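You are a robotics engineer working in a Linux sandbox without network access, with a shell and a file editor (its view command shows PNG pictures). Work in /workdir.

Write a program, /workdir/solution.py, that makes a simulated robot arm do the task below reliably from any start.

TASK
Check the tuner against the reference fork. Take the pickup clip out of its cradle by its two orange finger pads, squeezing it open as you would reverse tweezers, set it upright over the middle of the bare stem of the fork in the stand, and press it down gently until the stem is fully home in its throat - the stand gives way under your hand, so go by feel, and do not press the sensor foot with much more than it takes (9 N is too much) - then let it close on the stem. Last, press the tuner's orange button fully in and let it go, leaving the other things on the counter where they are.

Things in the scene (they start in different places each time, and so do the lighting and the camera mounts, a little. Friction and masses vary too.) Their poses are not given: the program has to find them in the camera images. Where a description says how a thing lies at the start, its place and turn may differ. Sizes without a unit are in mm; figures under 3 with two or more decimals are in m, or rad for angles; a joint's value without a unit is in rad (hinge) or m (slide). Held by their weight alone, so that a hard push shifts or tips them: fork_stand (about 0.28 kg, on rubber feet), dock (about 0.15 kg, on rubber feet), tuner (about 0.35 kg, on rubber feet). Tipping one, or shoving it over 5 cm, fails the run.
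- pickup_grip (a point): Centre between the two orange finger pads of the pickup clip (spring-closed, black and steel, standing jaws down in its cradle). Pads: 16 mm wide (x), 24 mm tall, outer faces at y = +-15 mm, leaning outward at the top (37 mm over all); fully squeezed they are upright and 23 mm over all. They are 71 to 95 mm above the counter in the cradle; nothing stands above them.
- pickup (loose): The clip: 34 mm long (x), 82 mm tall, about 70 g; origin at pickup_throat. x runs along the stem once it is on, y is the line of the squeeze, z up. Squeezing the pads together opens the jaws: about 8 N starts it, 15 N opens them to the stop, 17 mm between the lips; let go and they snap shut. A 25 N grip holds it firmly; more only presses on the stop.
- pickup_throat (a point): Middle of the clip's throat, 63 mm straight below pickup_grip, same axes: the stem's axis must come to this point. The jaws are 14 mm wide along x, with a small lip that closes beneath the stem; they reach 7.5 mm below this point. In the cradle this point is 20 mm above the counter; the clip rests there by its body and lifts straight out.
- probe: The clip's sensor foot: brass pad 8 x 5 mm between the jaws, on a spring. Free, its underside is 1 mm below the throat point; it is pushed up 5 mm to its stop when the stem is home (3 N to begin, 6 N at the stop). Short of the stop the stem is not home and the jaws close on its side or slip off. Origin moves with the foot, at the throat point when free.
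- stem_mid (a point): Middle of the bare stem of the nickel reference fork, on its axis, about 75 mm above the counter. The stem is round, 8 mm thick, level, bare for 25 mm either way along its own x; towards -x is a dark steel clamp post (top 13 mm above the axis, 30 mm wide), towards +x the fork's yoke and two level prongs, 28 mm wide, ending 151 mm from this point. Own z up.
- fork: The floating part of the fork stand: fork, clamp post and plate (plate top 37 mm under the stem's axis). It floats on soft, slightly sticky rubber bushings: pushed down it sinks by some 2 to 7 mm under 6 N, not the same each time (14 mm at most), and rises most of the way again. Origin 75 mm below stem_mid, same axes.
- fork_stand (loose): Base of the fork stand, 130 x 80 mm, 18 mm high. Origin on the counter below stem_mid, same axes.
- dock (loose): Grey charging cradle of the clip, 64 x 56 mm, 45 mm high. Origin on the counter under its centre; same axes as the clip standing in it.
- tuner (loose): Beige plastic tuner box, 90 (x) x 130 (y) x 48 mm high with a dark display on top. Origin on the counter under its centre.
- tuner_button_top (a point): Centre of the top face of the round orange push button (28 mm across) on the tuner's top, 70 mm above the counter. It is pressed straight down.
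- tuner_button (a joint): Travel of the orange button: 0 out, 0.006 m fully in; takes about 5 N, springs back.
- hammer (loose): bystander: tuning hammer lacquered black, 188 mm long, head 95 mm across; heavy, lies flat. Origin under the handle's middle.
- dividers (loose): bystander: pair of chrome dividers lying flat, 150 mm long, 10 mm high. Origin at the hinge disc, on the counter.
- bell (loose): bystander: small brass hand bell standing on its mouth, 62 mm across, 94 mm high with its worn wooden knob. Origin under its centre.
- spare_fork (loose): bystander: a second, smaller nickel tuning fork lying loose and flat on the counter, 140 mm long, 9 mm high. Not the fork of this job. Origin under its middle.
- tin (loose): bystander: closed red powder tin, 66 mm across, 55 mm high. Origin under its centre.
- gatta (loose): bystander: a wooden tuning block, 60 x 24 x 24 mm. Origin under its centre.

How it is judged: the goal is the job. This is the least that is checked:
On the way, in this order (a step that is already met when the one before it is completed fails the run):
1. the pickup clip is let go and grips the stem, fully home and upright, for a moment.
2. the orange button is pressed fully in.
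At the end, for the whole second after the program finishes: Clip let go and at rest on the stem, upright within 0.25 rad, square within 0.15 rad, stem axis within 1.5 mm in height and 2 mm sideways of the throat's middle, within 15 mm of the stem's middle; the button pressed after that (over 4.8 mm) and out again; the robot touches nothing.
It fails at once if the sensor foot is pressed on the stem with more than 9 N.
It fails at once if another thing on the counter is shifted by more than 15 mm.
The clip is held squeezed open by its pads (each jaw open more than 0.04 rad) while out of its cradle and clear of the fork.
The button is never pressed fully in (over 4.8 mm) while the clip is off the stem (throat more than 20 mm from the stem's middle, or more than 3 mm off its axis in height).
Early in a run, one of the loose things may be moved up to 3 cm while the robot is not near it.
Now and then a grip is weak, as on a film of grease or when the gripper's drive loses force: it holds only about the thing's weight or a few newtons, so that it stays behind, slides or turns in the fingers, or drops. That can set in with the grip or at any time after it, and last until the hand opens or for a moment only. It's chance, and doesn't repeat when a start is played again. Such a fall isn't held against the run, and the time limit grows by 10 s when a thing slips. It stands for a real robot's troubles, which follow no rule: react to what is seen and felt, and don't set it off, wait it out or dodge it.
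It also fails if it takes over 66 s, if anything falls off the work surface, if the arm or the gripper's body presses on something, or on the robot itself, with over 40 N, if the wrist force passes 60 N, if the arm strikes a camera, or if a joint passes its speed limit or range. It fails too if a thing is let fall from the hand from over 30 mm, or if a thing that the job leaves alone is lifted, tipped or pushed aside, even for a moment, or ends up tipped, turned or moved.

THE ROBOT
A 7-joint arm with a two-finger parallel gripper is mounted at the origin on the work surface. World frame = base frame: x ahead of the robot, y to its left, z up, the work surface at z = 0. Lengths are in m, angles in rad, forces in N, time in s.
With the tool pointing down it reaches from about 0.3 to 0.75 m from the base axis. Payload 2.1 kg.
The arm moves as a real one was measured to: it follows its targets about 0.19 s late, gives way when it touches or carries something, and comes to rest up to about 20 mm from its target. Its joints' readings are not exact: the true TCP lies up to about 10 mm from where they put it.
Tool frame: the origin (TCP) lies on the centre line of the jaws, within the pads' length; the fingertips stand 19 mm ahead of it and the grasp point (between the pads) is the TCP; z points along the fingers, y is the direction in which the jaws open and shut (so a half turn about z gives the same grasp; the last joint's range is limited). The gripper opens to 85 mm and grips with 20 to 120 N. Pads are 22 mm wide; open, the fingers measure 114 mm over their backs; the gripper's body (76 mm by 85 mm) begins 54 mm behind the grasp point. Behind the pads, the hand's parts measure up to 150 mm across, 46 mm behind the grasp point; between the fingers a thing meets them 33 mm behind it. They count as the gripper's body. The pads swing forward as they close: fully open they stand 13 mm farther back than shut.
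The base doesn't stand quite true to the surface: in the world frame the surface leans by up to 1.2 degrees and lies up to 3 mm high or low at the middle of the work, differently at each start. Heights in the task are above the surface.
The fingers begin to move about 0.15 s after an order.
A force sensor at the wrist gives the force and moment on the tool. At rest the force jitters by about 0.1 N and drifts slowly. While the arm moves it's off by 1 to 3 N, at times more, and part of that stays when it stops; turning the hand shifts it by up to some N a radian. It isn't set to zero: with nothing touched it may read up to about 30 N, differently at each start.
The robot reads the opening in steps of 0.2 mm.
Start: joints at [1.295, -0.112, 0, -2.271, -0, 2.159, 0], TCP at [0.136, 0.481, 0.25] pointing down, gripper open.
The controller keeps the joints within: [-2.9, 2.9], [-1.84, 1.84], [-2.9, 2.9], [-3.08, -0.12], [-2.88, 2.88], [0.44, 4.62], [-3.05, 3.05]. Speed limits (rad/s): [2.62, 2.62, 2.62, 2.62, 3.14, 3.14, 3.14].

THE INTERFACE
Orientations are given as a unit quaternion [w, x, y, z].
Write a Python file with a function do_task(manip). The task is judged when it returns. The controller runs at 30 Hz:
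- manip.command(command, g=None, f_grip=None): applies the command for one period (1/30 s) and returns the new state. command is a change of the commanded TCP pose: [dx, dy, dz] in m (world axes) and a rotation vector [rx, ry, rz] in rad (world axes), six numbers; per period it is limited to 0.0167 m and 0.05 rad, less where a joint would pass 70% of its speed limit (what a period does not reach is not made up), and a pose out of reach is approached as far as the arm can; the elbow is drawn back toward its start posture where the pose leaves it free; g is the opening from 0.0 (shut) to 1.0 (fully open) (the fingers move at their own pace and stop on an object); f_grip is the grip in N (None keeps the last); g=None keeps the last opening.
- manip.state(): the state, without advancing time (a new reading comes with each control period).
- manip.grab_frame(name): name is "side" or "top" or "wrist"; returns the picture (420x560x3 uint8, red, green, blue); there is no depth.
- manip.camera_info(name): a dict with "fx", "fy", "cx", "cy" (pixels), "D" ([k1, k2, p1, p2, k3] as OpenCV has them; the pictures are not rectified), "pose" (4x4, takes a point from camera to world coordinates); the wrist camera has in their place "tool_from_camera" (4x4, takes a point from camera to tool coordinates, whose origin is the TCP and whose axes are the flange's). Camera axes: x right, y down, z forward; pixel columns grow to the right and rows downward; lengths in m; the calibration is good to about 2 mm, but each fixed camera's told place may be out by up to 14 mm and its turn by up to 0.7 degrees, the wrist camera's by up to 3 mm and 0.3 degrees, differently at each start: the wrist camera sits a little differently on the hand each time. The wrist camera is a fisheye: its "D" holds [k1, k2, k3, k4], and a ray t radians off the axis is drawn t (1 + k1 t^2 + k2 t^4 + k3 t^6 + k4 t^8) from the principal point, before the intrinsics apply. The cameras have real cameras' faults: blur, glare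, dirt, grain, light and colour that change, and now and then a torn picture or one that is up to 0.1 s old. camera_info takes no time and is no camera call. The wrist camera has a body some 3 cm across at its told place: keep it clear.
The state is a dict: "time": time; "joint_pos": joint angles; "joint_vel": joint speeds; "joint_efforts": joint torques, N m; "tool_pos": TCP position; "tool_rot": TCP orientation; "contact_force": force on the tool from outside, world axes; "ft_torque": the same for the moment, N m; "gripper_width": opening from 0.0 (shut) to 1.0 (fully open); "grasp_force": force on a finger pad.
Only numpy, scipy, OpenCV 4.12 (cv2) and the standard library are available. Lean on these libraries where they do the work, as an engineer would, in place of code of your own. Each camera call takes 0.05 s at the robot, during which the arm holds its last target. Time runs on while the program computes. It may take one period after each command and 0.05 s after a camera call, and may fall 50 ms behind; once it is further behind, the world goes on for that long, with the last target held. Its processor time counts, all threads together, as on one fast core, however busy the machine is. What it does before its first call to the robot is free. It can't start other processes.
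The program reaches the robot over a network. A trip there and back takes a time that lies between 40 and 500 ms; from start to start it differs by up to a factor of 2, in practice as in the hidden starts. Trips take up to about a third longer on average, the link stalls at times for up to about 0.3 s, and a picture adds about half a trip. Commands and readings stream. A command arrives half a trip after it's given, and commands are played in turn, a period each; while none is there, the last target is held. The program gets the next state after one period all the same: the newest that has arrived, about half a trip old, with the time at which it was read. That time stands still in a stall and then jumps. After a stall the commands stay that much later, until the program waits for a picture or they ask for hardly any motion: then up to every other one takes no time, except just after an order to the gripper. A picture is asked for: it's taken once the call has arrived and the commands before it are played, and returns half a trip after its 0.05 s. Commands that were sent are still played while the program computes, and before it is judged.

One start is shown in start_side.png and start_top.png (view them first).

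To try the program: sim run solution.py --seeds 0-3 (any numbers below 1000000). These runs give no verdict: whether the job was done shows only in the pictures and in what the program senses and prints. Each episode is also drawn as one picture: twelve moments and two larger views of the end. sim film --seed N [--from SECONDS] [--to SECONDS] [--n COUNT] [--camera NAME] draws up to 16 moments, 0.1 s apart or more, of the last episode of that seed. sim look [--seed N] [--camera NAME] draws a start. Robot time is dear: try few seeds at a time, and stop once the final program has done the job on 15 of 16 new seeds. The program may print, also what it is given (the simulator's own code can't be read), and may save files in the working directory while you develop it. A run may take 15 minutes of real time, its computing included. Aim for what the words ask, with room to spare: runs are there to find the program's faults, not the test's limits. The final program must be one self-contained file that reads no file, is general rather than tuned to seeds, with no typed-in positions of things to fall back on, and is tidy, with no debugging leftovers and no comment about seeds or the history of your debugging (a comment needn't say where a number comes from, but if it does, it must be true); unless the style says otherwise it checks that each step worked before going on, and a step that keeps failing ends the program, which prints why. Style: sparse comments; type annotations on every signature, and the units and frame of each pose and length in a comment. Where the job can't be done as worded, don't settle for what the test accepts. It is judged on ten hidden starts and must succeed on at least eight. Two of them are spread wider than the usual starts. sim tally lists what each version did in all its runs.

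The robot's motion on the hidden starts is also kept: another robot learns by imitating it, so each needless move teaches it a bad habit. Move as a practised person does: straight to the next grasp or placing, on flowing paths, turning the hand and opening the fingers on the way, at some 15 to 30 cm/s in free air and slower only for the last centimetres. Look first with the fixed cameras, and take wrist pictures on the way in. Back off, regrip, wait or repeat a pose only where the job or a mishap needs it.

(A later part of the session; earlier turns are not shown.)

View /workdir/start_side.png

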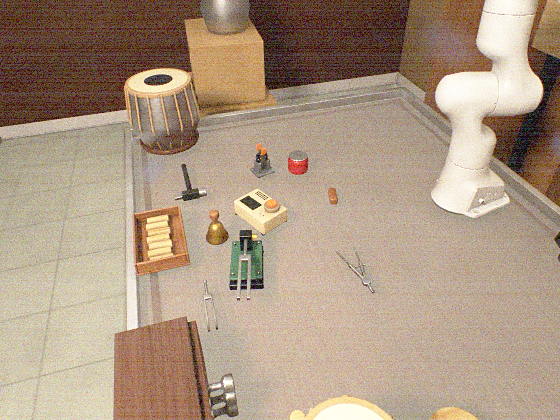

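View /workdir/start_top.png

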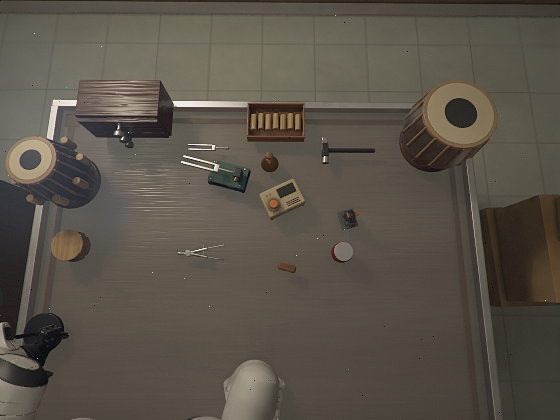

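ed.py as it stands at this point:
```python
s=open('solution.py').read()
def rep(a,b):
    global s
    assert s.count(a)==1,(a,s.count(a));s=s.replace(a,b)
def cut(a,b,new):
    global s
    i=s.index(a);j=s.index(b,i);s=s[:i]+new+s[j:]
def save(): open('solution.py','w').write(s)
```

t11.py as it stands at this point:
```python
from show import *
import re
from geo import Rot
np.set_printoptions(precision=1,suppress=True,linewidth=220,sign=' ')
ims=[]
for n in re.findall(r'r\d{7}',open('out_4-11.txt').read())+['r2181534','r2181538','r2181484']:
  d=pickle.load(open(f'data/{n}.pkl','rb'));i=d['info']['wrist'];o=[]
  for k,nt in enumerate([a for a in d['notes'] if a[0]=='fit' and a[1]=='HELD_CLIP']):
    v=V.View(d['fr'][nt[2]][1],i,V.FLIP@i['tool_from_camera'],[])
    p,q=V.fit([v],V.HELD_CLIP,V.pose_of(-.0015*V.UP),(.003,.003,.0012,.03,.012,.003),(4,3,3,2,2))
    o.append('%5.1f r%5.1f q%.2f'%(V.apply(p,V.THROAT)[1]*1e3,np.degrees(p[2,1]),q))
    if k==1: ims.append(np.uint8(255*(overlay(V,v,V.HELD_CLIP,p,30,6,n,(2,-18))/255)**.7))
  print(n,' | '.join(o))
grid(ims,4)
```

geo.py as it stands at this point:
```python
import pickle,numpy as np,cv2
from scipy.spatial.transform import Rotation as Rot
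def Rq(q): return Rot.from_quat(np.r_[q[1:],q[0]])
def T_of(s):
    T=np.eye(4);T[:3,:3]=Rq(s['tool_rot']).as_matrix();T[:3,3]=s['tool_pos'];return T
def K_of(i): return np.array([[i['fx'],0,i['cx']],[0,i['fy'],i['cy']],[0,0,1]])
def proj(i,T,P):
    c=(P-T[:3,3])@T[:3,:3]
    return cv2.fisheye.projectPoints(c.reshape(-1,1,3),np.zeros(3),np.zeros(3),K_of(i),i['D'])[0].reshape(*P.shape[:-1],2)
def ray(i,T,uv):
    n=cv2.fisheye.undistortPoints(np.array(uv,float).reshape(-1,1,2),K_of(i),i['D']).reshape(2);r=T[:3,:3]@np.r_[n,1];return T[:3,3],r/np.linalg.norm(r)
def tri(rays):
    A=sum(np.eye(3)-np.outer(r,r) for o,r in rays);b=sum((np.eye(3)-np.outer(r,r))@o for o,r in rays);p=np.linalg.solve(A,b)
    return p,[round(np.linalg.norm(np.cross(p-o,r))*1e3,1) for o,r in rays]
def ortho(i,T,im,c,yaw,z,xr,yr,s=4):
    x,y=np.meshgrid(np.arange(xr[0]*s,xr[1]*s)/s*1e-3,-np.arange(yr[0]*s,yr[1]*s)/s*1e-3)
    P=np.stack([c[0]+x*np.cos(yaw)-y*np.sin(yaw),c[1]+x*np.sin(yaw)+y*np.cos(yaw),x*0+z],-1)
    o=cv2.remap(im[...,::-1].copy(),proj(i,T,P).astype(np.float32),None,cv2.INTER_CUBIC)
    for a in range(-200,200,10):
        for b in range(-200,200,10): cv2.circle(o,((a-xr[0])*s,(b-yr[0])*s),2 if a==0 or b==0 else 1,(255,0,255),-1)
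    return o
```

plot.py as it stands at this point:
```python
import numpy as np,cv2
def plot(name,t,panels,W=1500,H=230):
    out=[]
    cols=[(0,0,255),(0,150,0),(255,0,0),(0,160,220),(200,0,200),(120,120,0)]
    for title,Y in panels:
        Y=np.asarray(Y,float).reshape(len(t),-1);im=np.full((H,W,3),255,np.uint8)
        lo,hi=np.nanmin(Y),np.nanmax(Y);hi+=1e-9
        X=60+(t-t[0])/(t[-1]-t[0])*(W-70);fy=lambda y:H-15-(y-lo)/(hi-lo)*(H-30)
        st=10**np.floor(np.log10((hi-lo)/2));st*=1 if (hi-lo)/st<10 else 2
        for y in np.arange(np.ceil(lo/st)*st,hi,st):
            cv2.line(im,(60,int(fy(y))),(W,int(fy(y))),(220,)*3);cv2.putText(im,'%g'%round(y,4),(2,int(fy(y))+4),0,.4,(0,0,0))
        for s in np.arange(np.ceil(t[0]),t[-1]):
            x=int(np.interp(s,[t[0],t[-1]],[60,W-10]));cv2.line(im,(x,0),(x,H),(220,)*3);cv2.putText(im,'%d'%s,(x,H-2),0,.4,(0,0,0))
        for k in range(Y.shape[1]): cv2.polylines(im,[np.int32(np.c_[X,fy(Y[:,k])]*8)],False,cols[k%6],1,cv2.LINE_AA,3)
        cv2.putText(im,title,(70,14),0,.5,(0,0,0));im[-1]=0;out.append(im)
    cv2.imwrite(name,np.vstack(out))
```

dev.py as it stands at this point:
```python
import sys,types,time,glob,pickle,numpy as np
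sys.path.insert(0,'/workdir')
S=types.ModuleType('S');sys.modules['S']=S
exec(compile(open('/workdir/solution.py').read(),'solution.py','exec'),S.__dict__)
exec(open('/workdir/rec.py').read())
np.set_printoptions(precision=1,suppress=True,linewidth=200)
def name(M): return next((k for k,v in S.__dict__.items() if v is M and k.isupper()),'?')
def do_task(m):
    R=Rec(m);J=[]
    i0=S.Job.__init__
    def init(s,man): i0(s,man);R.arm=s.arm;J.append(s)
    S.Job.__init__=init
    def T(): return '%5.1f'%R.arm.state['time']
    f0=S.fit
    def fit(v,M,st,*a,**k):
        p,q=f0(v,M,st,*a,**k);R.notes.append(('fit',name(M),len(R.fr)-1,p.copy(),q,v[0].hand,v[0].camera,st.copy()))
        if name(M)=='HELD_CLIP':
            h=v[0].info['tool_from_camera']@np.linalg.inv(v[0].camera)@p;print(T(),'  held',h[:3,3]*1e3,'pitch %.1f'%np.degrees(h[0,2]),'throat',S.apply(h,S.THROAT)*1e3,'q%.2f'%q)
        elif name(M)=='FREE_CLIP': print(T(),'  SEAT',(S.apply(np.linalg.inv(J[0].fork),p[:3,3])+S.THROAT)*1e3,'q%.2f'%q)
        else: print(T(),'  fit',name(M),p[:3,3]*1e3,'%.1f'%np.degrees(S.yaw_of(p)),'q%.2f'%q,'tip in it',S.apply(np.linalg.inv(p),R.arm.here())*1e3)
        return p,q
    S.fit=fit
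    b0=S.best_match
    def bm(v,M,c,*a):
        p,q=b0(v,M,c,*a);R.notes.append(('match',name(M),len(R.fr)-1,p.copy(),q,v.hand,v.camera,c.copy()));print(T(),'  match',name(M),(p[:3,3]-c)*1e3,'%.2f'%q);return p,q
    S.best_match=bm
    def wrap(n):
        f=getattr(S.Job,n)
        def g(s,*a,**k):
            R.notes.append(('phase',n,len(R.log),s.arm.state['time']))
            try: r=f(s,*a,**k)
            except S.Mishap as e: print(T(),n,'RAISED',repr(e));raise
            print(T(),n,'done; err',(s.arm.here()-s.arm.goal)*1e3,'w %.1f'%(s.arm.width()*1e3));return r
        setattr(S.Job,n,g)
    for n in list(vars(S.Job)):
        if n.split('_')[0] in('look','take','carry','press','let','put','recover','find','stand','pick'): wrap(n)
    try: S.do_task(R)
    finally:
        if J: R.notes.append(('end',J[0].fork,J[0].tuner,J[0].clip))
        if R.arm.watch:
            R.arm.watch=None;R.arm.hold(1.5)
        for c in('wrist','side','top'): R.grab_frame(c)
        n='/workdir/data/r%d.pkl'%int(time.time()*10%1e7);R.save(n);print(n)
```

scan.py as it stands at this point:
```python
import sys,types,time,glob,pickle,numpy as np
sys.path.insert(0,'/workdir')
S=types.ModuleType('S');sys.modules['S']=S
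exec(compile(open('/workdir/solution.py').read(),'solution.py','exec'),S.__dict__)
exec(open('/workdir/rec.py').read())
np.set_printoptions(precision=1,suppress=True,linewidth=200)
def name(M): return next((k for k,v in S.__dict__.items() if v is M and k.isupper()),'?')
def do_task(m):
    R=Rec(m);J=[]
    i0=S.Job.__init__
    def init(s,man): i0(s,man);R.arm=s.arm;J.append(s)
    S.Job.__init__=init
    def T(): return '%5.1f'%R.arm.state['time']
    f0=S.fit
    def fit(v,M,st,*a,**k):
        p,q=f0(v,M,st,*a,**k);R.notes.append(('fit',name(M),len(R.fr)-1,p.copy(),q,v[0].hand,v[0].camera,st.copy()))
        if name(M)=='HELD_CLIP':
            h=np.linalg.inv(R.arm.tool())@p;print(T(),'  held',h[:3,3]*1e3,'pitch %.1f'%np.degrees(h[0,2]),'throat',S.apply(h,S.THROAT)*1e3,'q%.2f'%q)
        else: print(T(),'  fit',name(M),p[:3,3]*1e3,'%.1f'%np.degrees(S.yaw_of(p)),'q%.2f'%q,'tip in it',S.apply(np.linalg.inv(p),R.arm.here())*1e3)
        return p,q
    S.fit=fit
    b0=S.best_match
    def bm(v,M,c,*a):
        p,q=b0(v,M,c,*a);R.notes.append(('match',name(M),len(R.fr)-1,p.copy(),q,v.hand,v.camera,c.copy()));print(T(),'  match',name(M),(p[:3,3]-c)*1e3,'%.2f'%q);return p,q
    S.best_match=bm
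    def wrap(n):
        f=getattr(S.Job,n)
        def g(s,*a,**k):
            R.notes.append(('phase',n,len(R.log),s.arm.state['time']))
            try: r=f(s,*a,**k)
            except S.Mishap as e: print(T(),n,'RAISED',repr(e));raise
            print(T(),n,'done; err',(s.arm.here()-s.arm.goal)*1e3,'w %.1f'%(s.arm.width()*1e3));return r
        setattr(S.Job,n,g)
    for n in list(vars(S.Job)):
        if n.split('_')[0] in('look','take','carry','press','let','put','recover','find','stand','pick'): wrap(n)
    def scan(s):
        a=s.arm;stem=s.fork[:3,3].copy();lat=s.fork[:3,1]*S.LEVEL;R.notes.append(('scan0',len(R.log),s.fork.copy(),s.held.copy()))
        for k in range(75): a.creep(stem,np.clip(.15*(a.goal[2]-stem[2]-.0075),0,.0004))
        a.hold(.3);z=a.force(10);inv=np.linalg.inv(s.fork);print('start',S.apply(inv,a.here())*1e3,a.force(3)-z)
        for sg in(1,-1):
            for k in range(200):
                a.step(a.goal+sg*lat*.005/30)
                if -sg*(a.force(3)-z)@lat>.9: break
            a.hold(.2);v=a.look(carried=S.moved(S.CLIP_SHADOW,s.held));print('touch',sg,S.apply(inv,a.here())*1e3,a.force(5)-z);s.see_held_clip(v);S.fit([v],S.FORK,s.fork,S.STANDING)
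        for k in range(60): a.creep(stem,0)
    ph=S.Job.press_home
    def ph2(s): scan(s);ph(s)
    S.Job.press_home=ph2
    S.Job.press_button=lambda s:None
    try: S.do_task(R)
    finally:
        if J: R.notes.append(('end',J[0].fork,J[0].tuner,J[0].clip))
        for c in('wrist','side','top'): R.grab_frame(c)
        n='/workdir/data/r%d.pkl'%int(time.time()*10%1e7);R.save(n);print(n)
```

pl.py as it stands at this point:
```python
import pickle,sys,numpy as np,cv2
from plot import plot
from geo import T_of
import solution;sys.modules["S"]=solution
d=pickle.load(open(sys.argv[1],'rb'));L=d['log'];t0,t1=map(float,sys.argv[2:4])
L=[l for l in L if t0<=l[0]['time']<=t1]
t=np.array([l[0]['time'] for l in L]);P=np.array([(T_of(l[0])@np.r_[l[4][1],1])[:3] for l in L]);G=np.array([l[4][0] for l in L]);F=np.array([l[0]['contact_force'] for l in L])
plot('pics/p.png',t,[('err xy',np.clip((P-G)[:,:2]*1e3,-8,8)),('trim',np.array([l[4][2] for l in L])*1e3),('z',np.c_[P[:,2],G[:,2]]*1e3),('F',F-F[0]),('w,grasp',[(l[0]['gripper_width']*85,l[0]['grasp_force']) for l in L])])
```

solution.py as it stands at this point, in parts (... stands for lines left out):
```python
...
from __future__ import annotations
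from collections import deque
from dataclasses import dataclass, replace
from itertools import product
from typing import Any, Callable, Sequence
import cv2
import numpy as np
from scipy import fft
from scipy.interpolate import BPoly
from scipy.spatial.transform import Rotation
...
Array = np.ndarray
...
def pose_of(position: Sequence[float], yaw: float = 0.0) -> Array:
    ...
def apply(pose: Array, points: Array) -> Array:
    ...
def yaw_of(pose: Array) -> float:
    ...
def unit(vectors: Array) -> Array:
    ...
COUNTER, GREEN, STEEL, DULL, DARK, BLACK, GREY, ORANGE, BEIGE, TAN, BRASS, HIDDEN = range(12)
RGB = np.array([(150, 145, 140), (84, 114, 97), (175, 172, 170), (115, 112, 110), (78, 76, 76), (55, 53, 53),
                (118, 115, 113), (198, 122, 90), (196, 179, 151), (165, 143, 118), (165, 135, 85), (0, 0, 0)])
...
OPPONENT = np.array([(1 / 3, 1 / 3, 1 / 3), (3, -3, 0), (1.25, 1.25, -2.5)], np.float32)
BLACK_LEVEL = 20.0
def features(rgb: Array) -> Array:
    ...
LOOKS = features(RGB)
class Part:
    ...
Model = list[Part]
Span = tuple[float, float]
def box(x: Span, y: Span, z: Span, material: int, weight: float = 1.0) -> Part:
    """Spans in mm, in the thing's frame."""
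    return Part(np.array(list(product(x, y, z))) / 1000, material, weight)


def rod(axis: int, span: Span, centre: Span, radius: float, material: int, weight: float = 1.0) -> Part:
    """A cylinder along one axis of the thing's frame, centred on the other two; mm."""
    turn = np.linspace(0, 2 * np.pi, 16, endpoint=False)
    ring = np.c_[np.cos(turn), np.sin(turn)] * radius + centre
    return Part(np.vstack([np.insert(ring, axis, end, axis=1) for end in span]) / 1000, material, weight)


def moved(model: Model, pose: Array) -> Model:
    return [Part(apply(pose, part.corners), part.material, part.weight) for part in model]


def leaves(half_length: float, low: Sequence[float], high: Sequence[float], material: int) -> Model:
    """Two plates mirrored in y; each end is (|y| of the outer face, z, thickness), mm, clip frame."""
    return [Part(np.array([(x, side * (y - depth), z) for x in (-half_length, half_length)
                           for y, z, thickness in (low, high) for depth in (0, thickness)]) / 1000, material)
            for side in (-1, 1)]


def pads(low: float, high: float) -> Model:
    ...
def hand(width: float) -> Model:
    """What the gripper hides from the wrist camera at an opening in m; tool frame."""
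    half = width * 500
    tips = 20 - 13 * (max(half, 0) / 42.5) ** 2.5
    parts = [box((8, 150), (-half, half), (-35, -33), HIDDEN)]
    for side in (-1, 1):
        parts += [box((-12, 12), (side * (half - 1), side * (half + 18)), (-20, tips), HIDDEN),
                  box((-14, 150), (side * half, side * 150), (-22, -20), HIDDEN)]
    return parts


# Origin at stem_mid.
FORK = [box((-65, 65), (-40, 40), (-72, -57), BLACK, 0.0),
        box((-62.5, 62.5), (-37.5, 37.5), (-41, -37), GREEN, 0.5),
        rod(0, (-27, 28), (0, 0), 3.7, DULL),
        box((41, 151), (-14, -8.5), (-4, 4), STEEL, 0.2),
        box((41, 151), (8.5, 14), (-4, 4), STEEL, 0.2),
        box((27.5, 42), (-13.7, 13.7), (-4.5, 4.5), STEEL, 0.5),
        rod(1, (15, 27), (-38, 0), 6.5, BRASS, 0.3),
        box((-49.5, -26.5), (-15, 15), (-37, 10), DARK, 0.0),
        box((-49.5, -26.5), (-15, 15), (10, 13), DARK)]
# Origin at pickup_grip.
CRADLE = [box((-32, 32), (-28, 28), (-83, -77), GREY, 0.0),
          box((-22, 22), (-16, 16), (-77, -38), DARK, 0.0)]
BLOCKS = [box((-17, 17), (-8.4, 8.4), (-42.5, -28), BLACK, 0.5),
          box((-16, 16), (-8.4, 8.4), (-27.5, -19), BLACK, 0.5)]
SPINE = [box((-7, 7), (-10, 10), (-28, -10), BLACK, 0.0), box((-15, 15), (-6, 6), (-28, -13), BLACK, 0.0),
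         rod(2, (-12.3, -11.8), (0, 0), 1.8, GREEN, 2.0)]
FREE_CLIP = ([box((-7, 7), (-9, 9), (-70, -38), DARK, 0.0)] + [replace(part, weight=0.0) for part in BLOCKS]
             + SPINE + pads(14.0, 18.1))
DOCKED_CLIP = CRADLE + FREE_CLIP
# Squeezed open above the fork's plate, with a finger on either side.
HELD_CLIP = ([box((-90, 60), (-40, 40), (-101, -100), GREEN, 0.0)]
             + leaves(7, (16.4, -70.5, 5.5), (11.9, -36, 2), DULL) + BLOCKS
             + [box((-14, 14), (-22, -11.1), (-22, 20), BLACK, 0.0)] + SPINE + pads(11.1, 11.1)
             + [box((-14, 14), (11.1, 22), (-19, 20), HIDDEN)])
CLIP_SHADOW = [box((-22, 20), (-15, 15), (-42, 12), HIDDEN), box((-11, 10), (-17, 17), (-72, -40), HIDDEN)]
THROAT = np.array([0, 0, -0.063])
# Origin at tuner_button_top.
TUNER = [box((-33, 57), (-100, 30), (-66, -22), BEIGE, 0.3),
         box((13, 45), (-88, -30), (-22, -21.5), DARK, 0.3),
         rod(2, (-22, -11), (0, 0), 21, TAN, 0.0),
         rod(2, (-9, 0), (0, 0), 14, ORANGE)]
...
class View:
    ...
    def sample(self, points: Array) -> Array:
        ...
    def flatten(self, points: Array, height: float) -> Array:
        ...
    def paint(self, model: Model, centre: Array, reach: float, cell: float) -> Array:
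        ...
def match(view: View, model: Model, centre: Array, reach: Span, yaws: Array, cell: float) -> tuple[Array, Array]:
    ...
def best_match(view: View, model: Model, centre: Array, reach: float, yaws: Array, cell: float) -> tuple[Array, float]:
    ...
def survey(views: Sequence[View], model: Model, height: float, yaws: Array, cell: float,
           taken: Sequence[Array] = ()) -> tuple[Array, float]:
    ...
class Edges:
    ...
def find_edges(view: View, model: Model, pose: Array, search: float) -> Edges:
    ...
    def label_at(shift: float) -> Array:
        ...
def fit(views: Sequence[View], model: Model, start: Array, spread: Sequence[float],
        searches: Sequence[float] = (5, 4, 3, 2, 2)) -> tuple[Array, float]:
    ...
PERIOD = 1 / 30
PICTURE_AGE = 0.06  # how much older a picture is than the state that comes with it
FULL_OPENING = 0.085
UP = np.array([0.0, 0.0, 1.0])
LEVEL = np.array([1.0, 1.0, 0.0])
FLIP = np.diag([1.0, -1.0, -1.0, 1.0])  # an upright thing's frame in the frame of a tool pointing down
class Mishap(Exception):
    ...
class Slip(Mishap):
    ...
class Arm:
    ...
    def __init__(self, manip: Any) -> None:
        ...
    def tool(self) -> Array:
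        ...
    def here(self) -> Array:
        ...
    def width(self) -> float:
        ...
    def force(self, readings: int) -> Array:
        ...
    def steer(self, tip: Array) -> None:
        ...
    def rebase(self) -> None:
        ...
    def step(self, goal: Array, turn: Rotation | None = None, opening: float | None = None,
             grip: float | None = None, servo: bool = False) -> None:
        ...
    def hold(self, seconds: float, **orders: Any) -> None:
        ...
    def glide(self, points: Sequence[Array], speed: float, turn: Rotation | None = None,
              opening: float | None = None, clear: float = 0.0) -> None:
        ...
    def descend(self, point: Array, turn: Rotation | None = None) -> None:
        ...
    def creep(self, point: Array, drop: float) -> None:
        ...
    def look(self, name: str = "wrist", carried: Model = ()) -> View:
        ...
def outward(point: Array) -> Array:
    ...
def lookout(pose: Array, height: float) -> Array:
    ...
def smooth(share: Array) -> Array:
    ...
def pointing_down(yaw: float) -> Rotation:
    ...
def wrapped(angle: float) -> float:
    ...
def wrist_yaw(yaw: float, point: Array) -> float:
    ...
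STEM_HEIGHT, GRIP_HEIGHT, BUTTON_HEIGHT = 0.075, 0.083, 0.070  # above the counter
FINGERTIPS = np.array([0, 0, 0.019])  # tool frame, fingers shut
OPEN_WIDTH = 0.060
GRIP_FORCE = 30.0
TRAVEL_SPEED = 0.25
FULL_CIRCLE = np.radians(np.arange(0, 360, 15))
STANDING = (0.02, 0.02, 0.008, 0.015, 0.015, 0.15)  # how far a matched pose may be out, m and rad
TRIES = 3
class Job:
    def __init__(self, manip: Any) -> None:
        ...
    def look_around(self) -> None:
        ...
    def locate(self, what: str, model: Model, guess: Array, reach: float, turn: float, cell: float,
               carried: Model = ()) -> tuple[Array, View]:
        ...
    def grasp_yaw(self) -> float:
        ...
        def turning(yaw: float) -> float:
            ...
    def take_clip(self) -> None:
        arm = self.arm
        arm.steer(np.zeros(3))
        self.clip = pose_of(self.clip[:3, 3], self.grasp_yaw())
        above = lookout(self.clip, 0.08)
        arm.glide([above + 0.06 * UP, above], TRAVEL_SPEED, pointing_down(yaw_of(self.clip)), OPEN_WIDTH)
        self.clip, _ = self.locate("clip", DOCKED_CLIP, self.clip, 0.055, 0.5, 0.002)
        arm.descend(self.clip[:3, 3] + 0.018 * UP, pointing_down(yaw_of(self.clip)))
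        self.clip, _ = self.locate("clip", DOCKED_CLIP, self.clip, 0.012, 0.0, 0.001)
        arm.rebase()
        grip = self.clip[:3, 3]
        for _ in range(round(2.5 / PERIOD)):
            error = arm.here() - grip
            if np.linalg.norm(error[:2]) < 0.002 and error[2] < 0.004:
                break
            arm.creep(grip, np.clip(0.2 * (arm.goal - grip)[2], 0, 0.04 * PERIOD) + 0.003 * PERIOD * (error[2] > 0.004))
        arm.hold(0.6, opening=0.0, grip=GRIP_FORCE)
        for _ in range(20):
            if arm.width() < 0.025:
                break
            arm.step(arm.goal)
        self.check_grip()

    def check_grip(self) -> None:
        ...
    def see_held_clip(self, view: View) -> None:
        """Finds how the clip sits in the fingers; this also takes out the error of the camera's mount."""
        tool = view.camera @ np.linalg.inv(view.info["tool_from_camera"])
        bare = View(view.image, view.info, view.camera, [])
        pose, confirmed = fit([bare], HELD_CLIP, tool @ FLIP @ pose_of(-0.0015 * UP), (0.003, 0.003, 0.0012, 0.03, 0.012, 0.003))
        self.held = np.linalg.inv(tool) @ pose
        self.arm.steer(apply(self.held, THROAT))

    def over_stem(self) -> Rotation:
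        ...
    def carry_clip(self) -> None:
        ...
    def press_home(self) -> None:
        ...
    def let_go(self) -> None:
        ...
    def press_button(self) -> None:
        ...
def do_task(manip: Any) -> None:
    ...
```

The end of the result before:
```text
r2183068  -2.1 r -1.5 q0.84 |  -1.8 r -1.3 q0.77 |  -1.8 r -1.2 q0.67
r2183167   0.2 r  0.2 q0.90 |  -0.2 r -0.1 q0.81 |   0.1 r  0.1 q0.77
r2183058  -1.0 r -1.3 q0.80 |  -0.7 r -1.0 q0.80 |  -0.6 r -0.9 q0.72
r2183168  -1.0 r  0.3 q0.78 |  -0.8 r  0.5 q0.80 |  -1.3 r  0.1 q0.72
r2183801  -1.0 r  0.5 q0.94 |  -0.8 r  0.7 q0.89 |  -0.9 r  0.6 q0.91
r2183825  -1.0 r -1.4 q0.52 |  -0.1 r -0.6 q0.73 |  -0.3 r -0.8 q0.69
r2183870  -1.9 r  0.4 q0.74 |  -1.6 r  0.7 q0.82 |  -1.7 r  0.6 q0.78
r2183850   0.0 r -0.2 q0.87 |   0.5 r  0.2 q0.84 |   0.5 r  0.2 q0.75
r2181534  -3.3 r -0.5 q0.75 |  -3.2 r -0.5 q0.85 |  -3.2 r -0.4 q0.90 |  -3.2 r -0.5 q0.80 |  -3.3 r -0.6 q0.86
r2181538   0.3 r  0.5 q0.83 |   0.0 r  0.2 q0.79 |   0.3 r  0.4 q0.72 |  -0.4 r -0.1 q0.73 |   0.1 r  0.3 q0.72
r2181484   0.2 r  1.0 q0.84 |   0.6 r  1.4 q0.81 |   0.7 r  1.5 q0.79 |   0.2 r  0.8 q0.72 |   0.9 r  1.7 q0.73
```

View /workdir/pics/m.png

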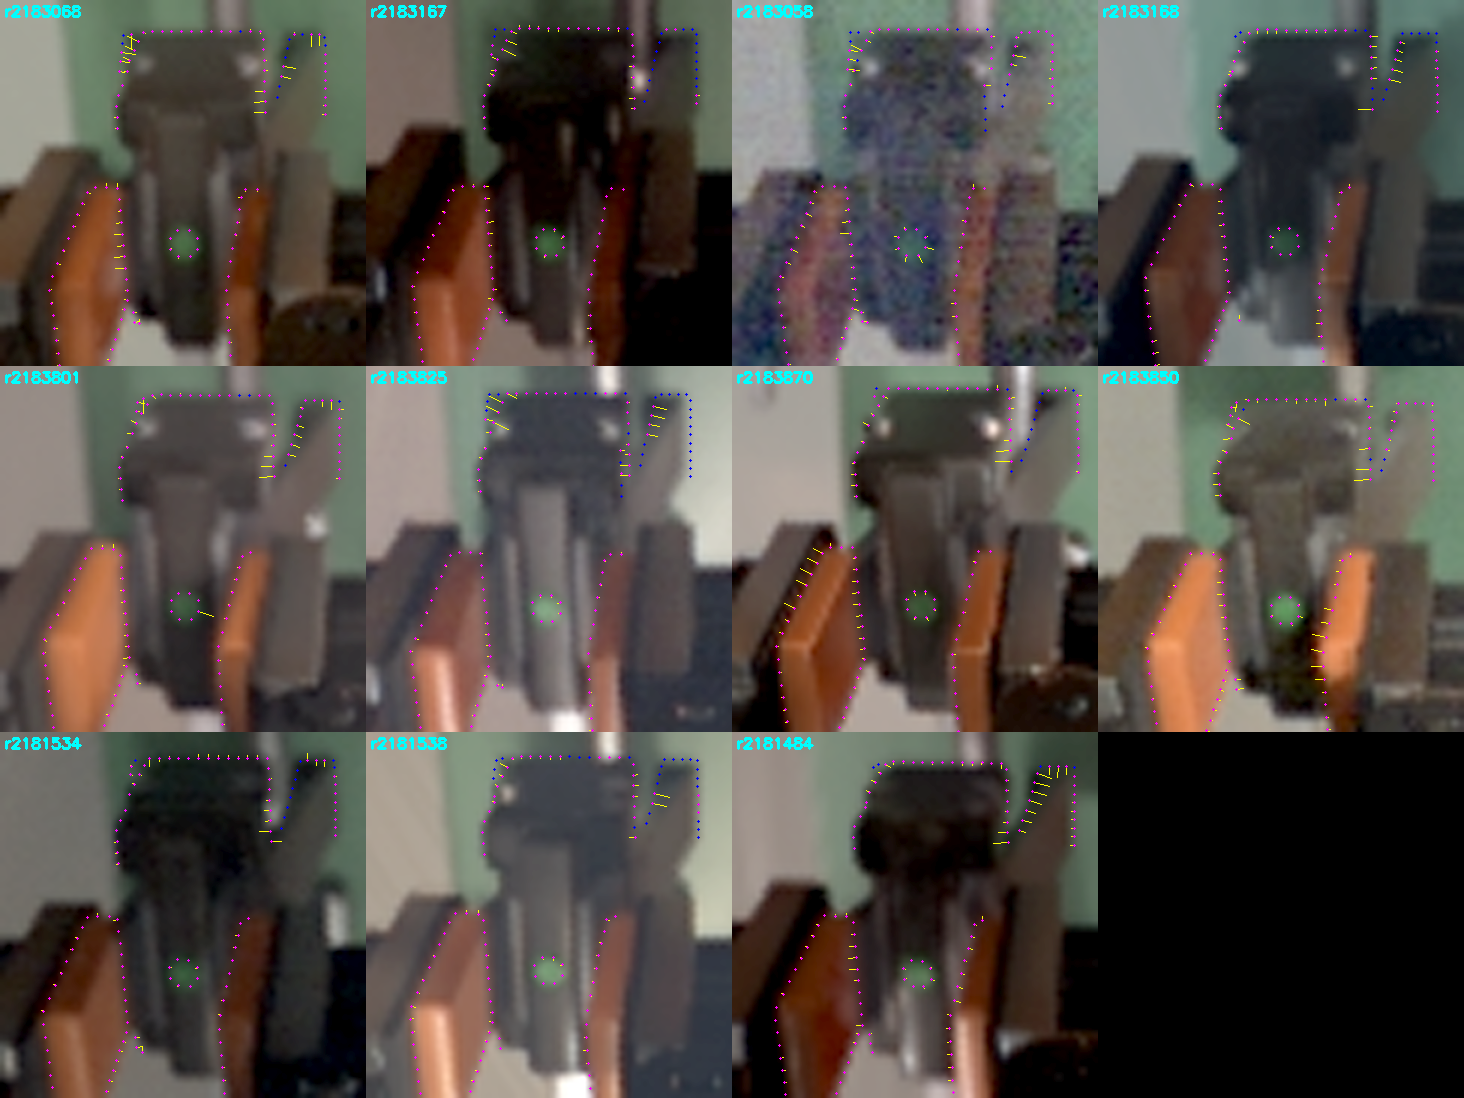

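```bash
cd /workdir; python3 - <<'E'
from ed import *
rep("(11.9, -36, 2), DULL)","(11.9, -36, 2), DARK, 2.0)")
rep("high: Sequence[float], material: int) -> Model:","high: Sequence[float], material: int,\n           weight: float = 1.0) -> Model:")
rep("/ 1000, material)\n            for side","/ 1000, material, weight)\n            for side")
rep("0.03, 0.012, 0.003))","0.03, 0.012, 0.003),\n                              (4, 3, 3, 2, 2))")
rep("arm.descend(self.clip[:3, 3] + 0.018 * UP, ","arm.descend(self.clip[:3, 3] + 0.018 * UP + 0.003 * outward(self.clip[:3, 3]), ")
save()
d=open('dev.py').read()
d=d.replace("    try: S.do_task(R)",'''    def scan(s):
        a=s.arm;stem=s.fork[:3,3].copy();lat=s.fork[:3,1]*S.LEVEL;z=a.force(4);inv=np.linalg.inv(s.fork)
        for sg in(1,-1):
            for k in range(200):
                p=(a.force(3)-z)[2]
                if p>1.6: break
                a.creep(stem,.008/30)
            a.hold(.2)
            for k in range(200):
                a.step(a.goal+sg*lat*.004/30)
                if sg*S.apply(inv,a.here())[1]>.0045: break
            for k in range(36): a.step(a.goal+S.UP*.03/30*(k<30)+.1*S.LEVEL*(stem+.004*S.outward(stem)-a.goal))
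            if sg>0: a.glide([stem+.05*S.UP+.012*S.outward(stem)],.1);a.descend(stem+.024*S.UP+.004*S.outward(stem));a.hold(.2);a.rebase()
        R.notes.append(('phase','x',len(R.log),0));raise S.Mishap('scan')
    S.Job.press_home=scan;wrap('press_home')
    try: S.do_task(R)''')
open('scan.py','w').write(d)
E
python3 t11.py; sim run scan.py --seeds 4-7 > o.txt;  grep -E "held|pkl|ran|rror" o.txt; cat > t12.py <<'E'
import pickle,sys,numpy as np,solution as V,cv2
sys.modules['S']=V
from geo import T_of
ims=[]
for n in sys.argv[1:]:
    d=pickle.load(open(n,'rb'));L=d['log'];N=d['notes']
    i=[k for k,nt in enumerate(N) if nt[0]=='phase' and nt[1]=='press_home'][0];nt=N[i]
    fk=[a for a in N[:i] if a[0]=='fit' and a[1]=='FORK'][-1][3]
    l=L[nt[2]:];P=V.apply(np.linalg.inv(fk),np.array([(T_of(x[0])@np.r_[l[2][4][1],1])[:3] for x in l]))*1e3;F=np.array([x[0]['contact_force'] for x in l]);F=(F-F[:10].mean(0))@fk[:3,:3]
    im=np.full((900,480,3),255,np.uint8)
    for y in range(-7,8): cv2.line(im,(240+y*32,0),(240+y*32,900),(120 if y==0 else 220,)*3)
    for r,(Y,sc,z0) in enumerate(((P[:,2],25,4),(F[:,1],70,0),(F[:,2],50,1.5))):
        cv2.line(im,(0,150+300*r),(480,150+300*r),(150,)*3)
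        cv2.polylines(im,[np.int32(np.c_[240+P[:,1]*32,150+300*r-np.clip((Y-z0)*sc,-148,148)])],False,[(255,0,0),(0,130,0),(0,0,255)][r],1,cv2.LINE_AA)
    ims.append(im)
cv2.imwrite('pics/p.png',np.hstack(ims))
E
python3 t12.py $(grep -o 'data/r[0-9]*.pkl' o.txt)
```

View /workdir/pics/p.png

```text
r2183068  -2.1 r -1.5 q0.89 |  -1.9 r -1.3 q0.79 |  -1.2 r -0.8 q0.54
r2183167   0.2 r  0.2 q0.93 |  -0.2 r -0.1 q0.82 |  -0.1 r -0.0 q0.74
r2183058  -1.0 r -1.2 q0.85 |  -0.8 r -1.1 q0.79 |  -0.3 r -0.6 q0.68
r2183168  -0.8 r  0.5 q0.78 |  -0.9 r  0.4 q0.83 |  -0.9 r  0.5 q0.64
r2183801  -1.0 r  0.5 q0.93 |  -0.8 r  0.6 q0.88 |  -0.9 r  0.5 q0.90
r2183825  -1.0 r -1.4 q0.42 |  -0.7 r -1.0 q0.73 |  -0.5 r -1.0 q0.58
r2183870  -1.9 r  0.4 q0.77 |  -1.7 r  0.6 q0.82 |  -1.7 r  0.6 q0.84
r2183850  -0.0 r -0.3 q0.88 |   0.5 r  0.2 q0.85 |   0.5 r  0.2 q0.71
r2181534  -3.2 r -0.5 q0.76 |  -3.0 r -0.3 q0.84 |  -3.2 r -0.4 q0.92 |  -2.9 r -0.3 q0.79 |  -3.2 r -0.5 q0.90
r2181538  -0.1 r  0.1 q0.86 |   0.1 r  0.3 q0.76 |   0.0 r  0.2 q0.68 |  -0.0 r  0.1 q0.60 |   0.2 r  0.4 q0.59
r2181484   0.2 r  1.0 q0.85 |   0.4 r  1.2 q0.84 |   0.8 r  1.5 q0.79 |  -0.2 r  0.6 q0.70 |   0.7 r  1.5 q0.70
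seed 4: ran (32.54 s, 0.09 s of it while the program computed)
     10.7   held [0.5 0.4 2.4] pitch -0.1 throat [ 0.6  1.7 65.3] q0.84
     12.4   held [0.3 0.3 2.4] pitch -0.2 throat [ 0.5  1.5 65.3] q0.85
    /workdir/data/r2188381.pkl
seed 5: ran (27.68 s, 0.31 s of it while the program computed)
      9.8   held [ 0.9 -0.1  2.1] pitch -0.7 throat [ 1.7 -0.4 65.1] q0.90
     11.5   held [ 0.9 -0.1  2. ] pitch -0.5 throat [ 1.4 -0.1 65. ] q0.81
    /workdir/data/r2188250.pkl
seed 6: ran (32.95 s, 0.2 s of it while the program computed)
     10.6   held [ 0.5 -0.5  2.4] pitch -0.2 throat [ 0.8  0.4 65.4] q0.88
     12.2   held [ 0.7 -0.5  2.8] pitch -0.7 throat [ 1.5  0.3 65.8] q0.81
    /workdir/data/r2188365.pkl
seed 7: ran (29.87 s, 0.25 s of it while the program computed)
      9.8   held [0.9 1.3 2.5] pitch -0.8 throat [ 1.7  0.4 65.5] q0.82
     11.7   held [0.8 1.3 2.5] pitch -1.0 throat [ 2.   0.5 65.5] q0.84
    /workdir/data/r2188312.pkl
```

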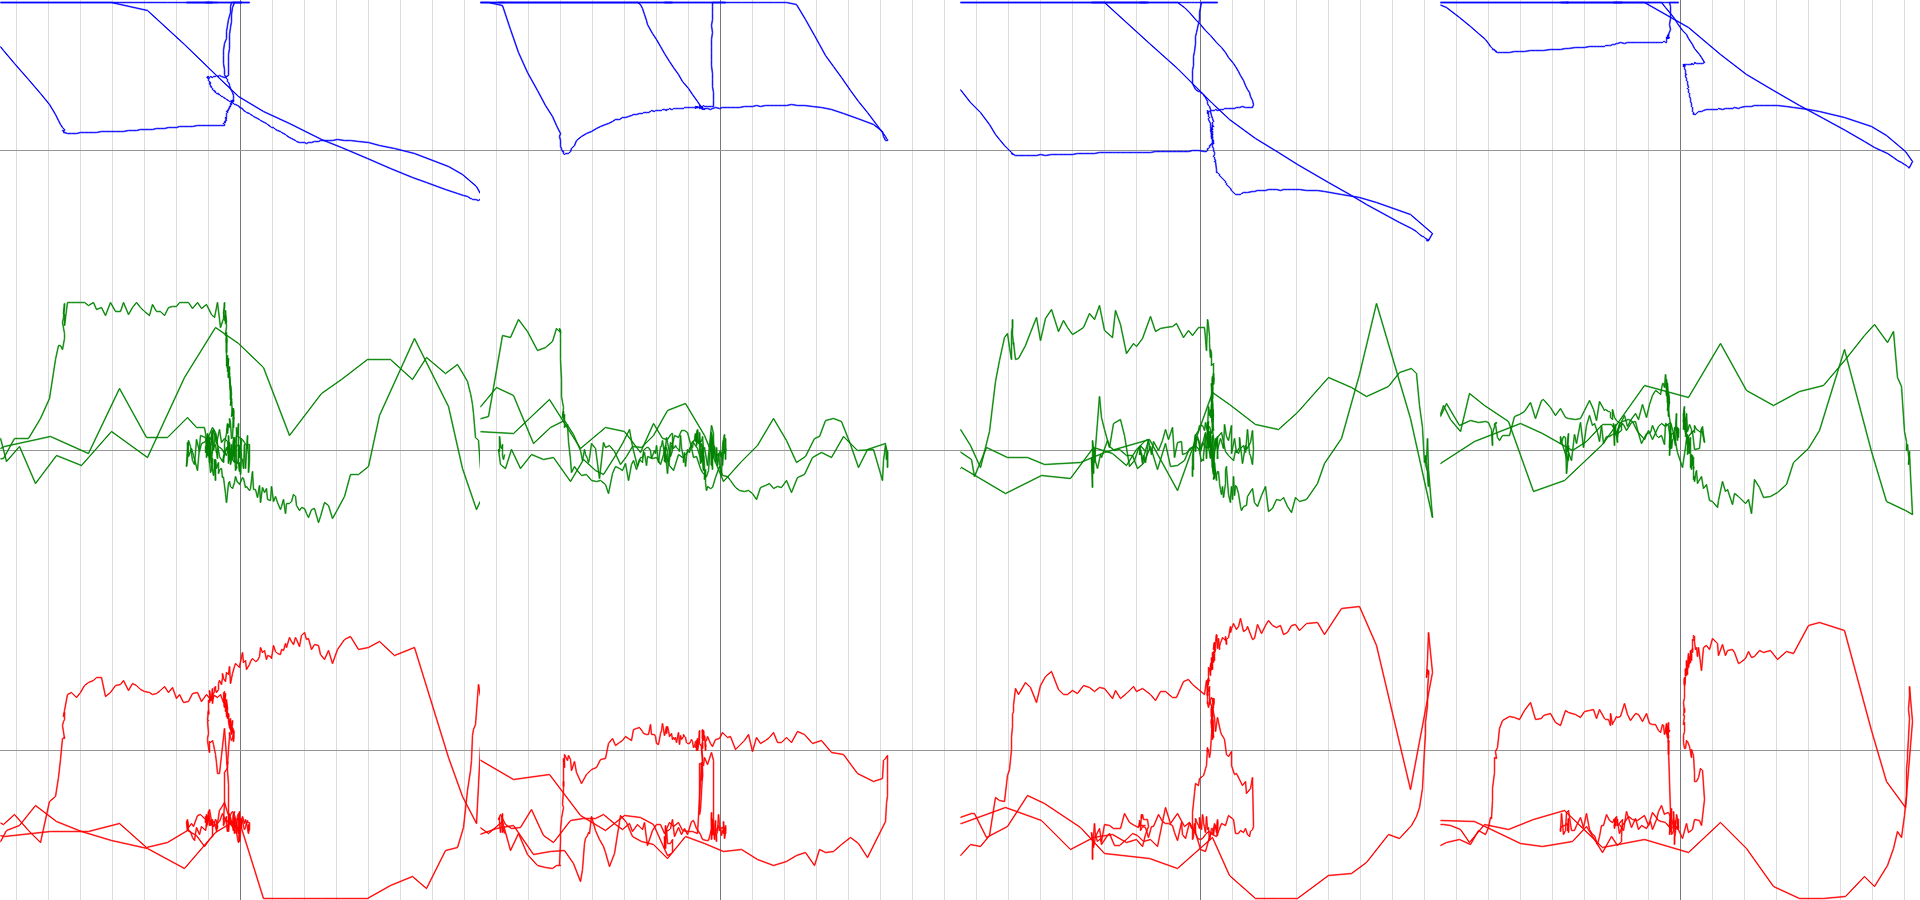

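```bash
cd /workdir; cat > pb.py <<'E'
import pickle,sys,numpy as np,solution as V
sys.modules['S']=V
from plot import plot
from geo import T_of
A=[]
for n in sys.argv[1:]:
    d=pickle.load(open(n,'rb'));L=d['log'];N=[a for a in d['notes'] if a[0]=='fit' and a[1]=='TUNER']
    if not N: continue
    l=L[d['fr'][N[-1][2]][4]+25:];P=np.array([(T_of(x[0])@[0,0,.019,1])[:3] for x in l])-N[-1][3][:3,3];F=np.array([x[0]['contact_force'] for x in l]);A.append(np.c_[P*1e3,F-F[8:16].mean(0)])
A=np.vstack(A);plot('pics/p.png',np.arange(len(A))/30,[('x,y',np.clip(A[:,:2],-7,7)),('z',np.clip(A[:,2],-15,20)),('F',A[:,3:6])],W=1900,H=260)
E
python3 pb.py $(grep -o 'data/r[0-9]*.pkl' out_4-11.txt); ls -t pics | head -20
```

View /workdir/pics/p.png

```text
p.png
film_44_7.png
film_44_6.png
film_44_5.png
film_44_4.png
m.png
film_40_11.png
film_40_10.png
film_40_9.png
film_40_8.png
film_40_7.png
film_40_6.png
film_40_5.png
film_40_4.png
film_32_3.png
film_32_2.png
film_32_1.png
film_29_3.png
film_29_2.png
film_29_1.png
```

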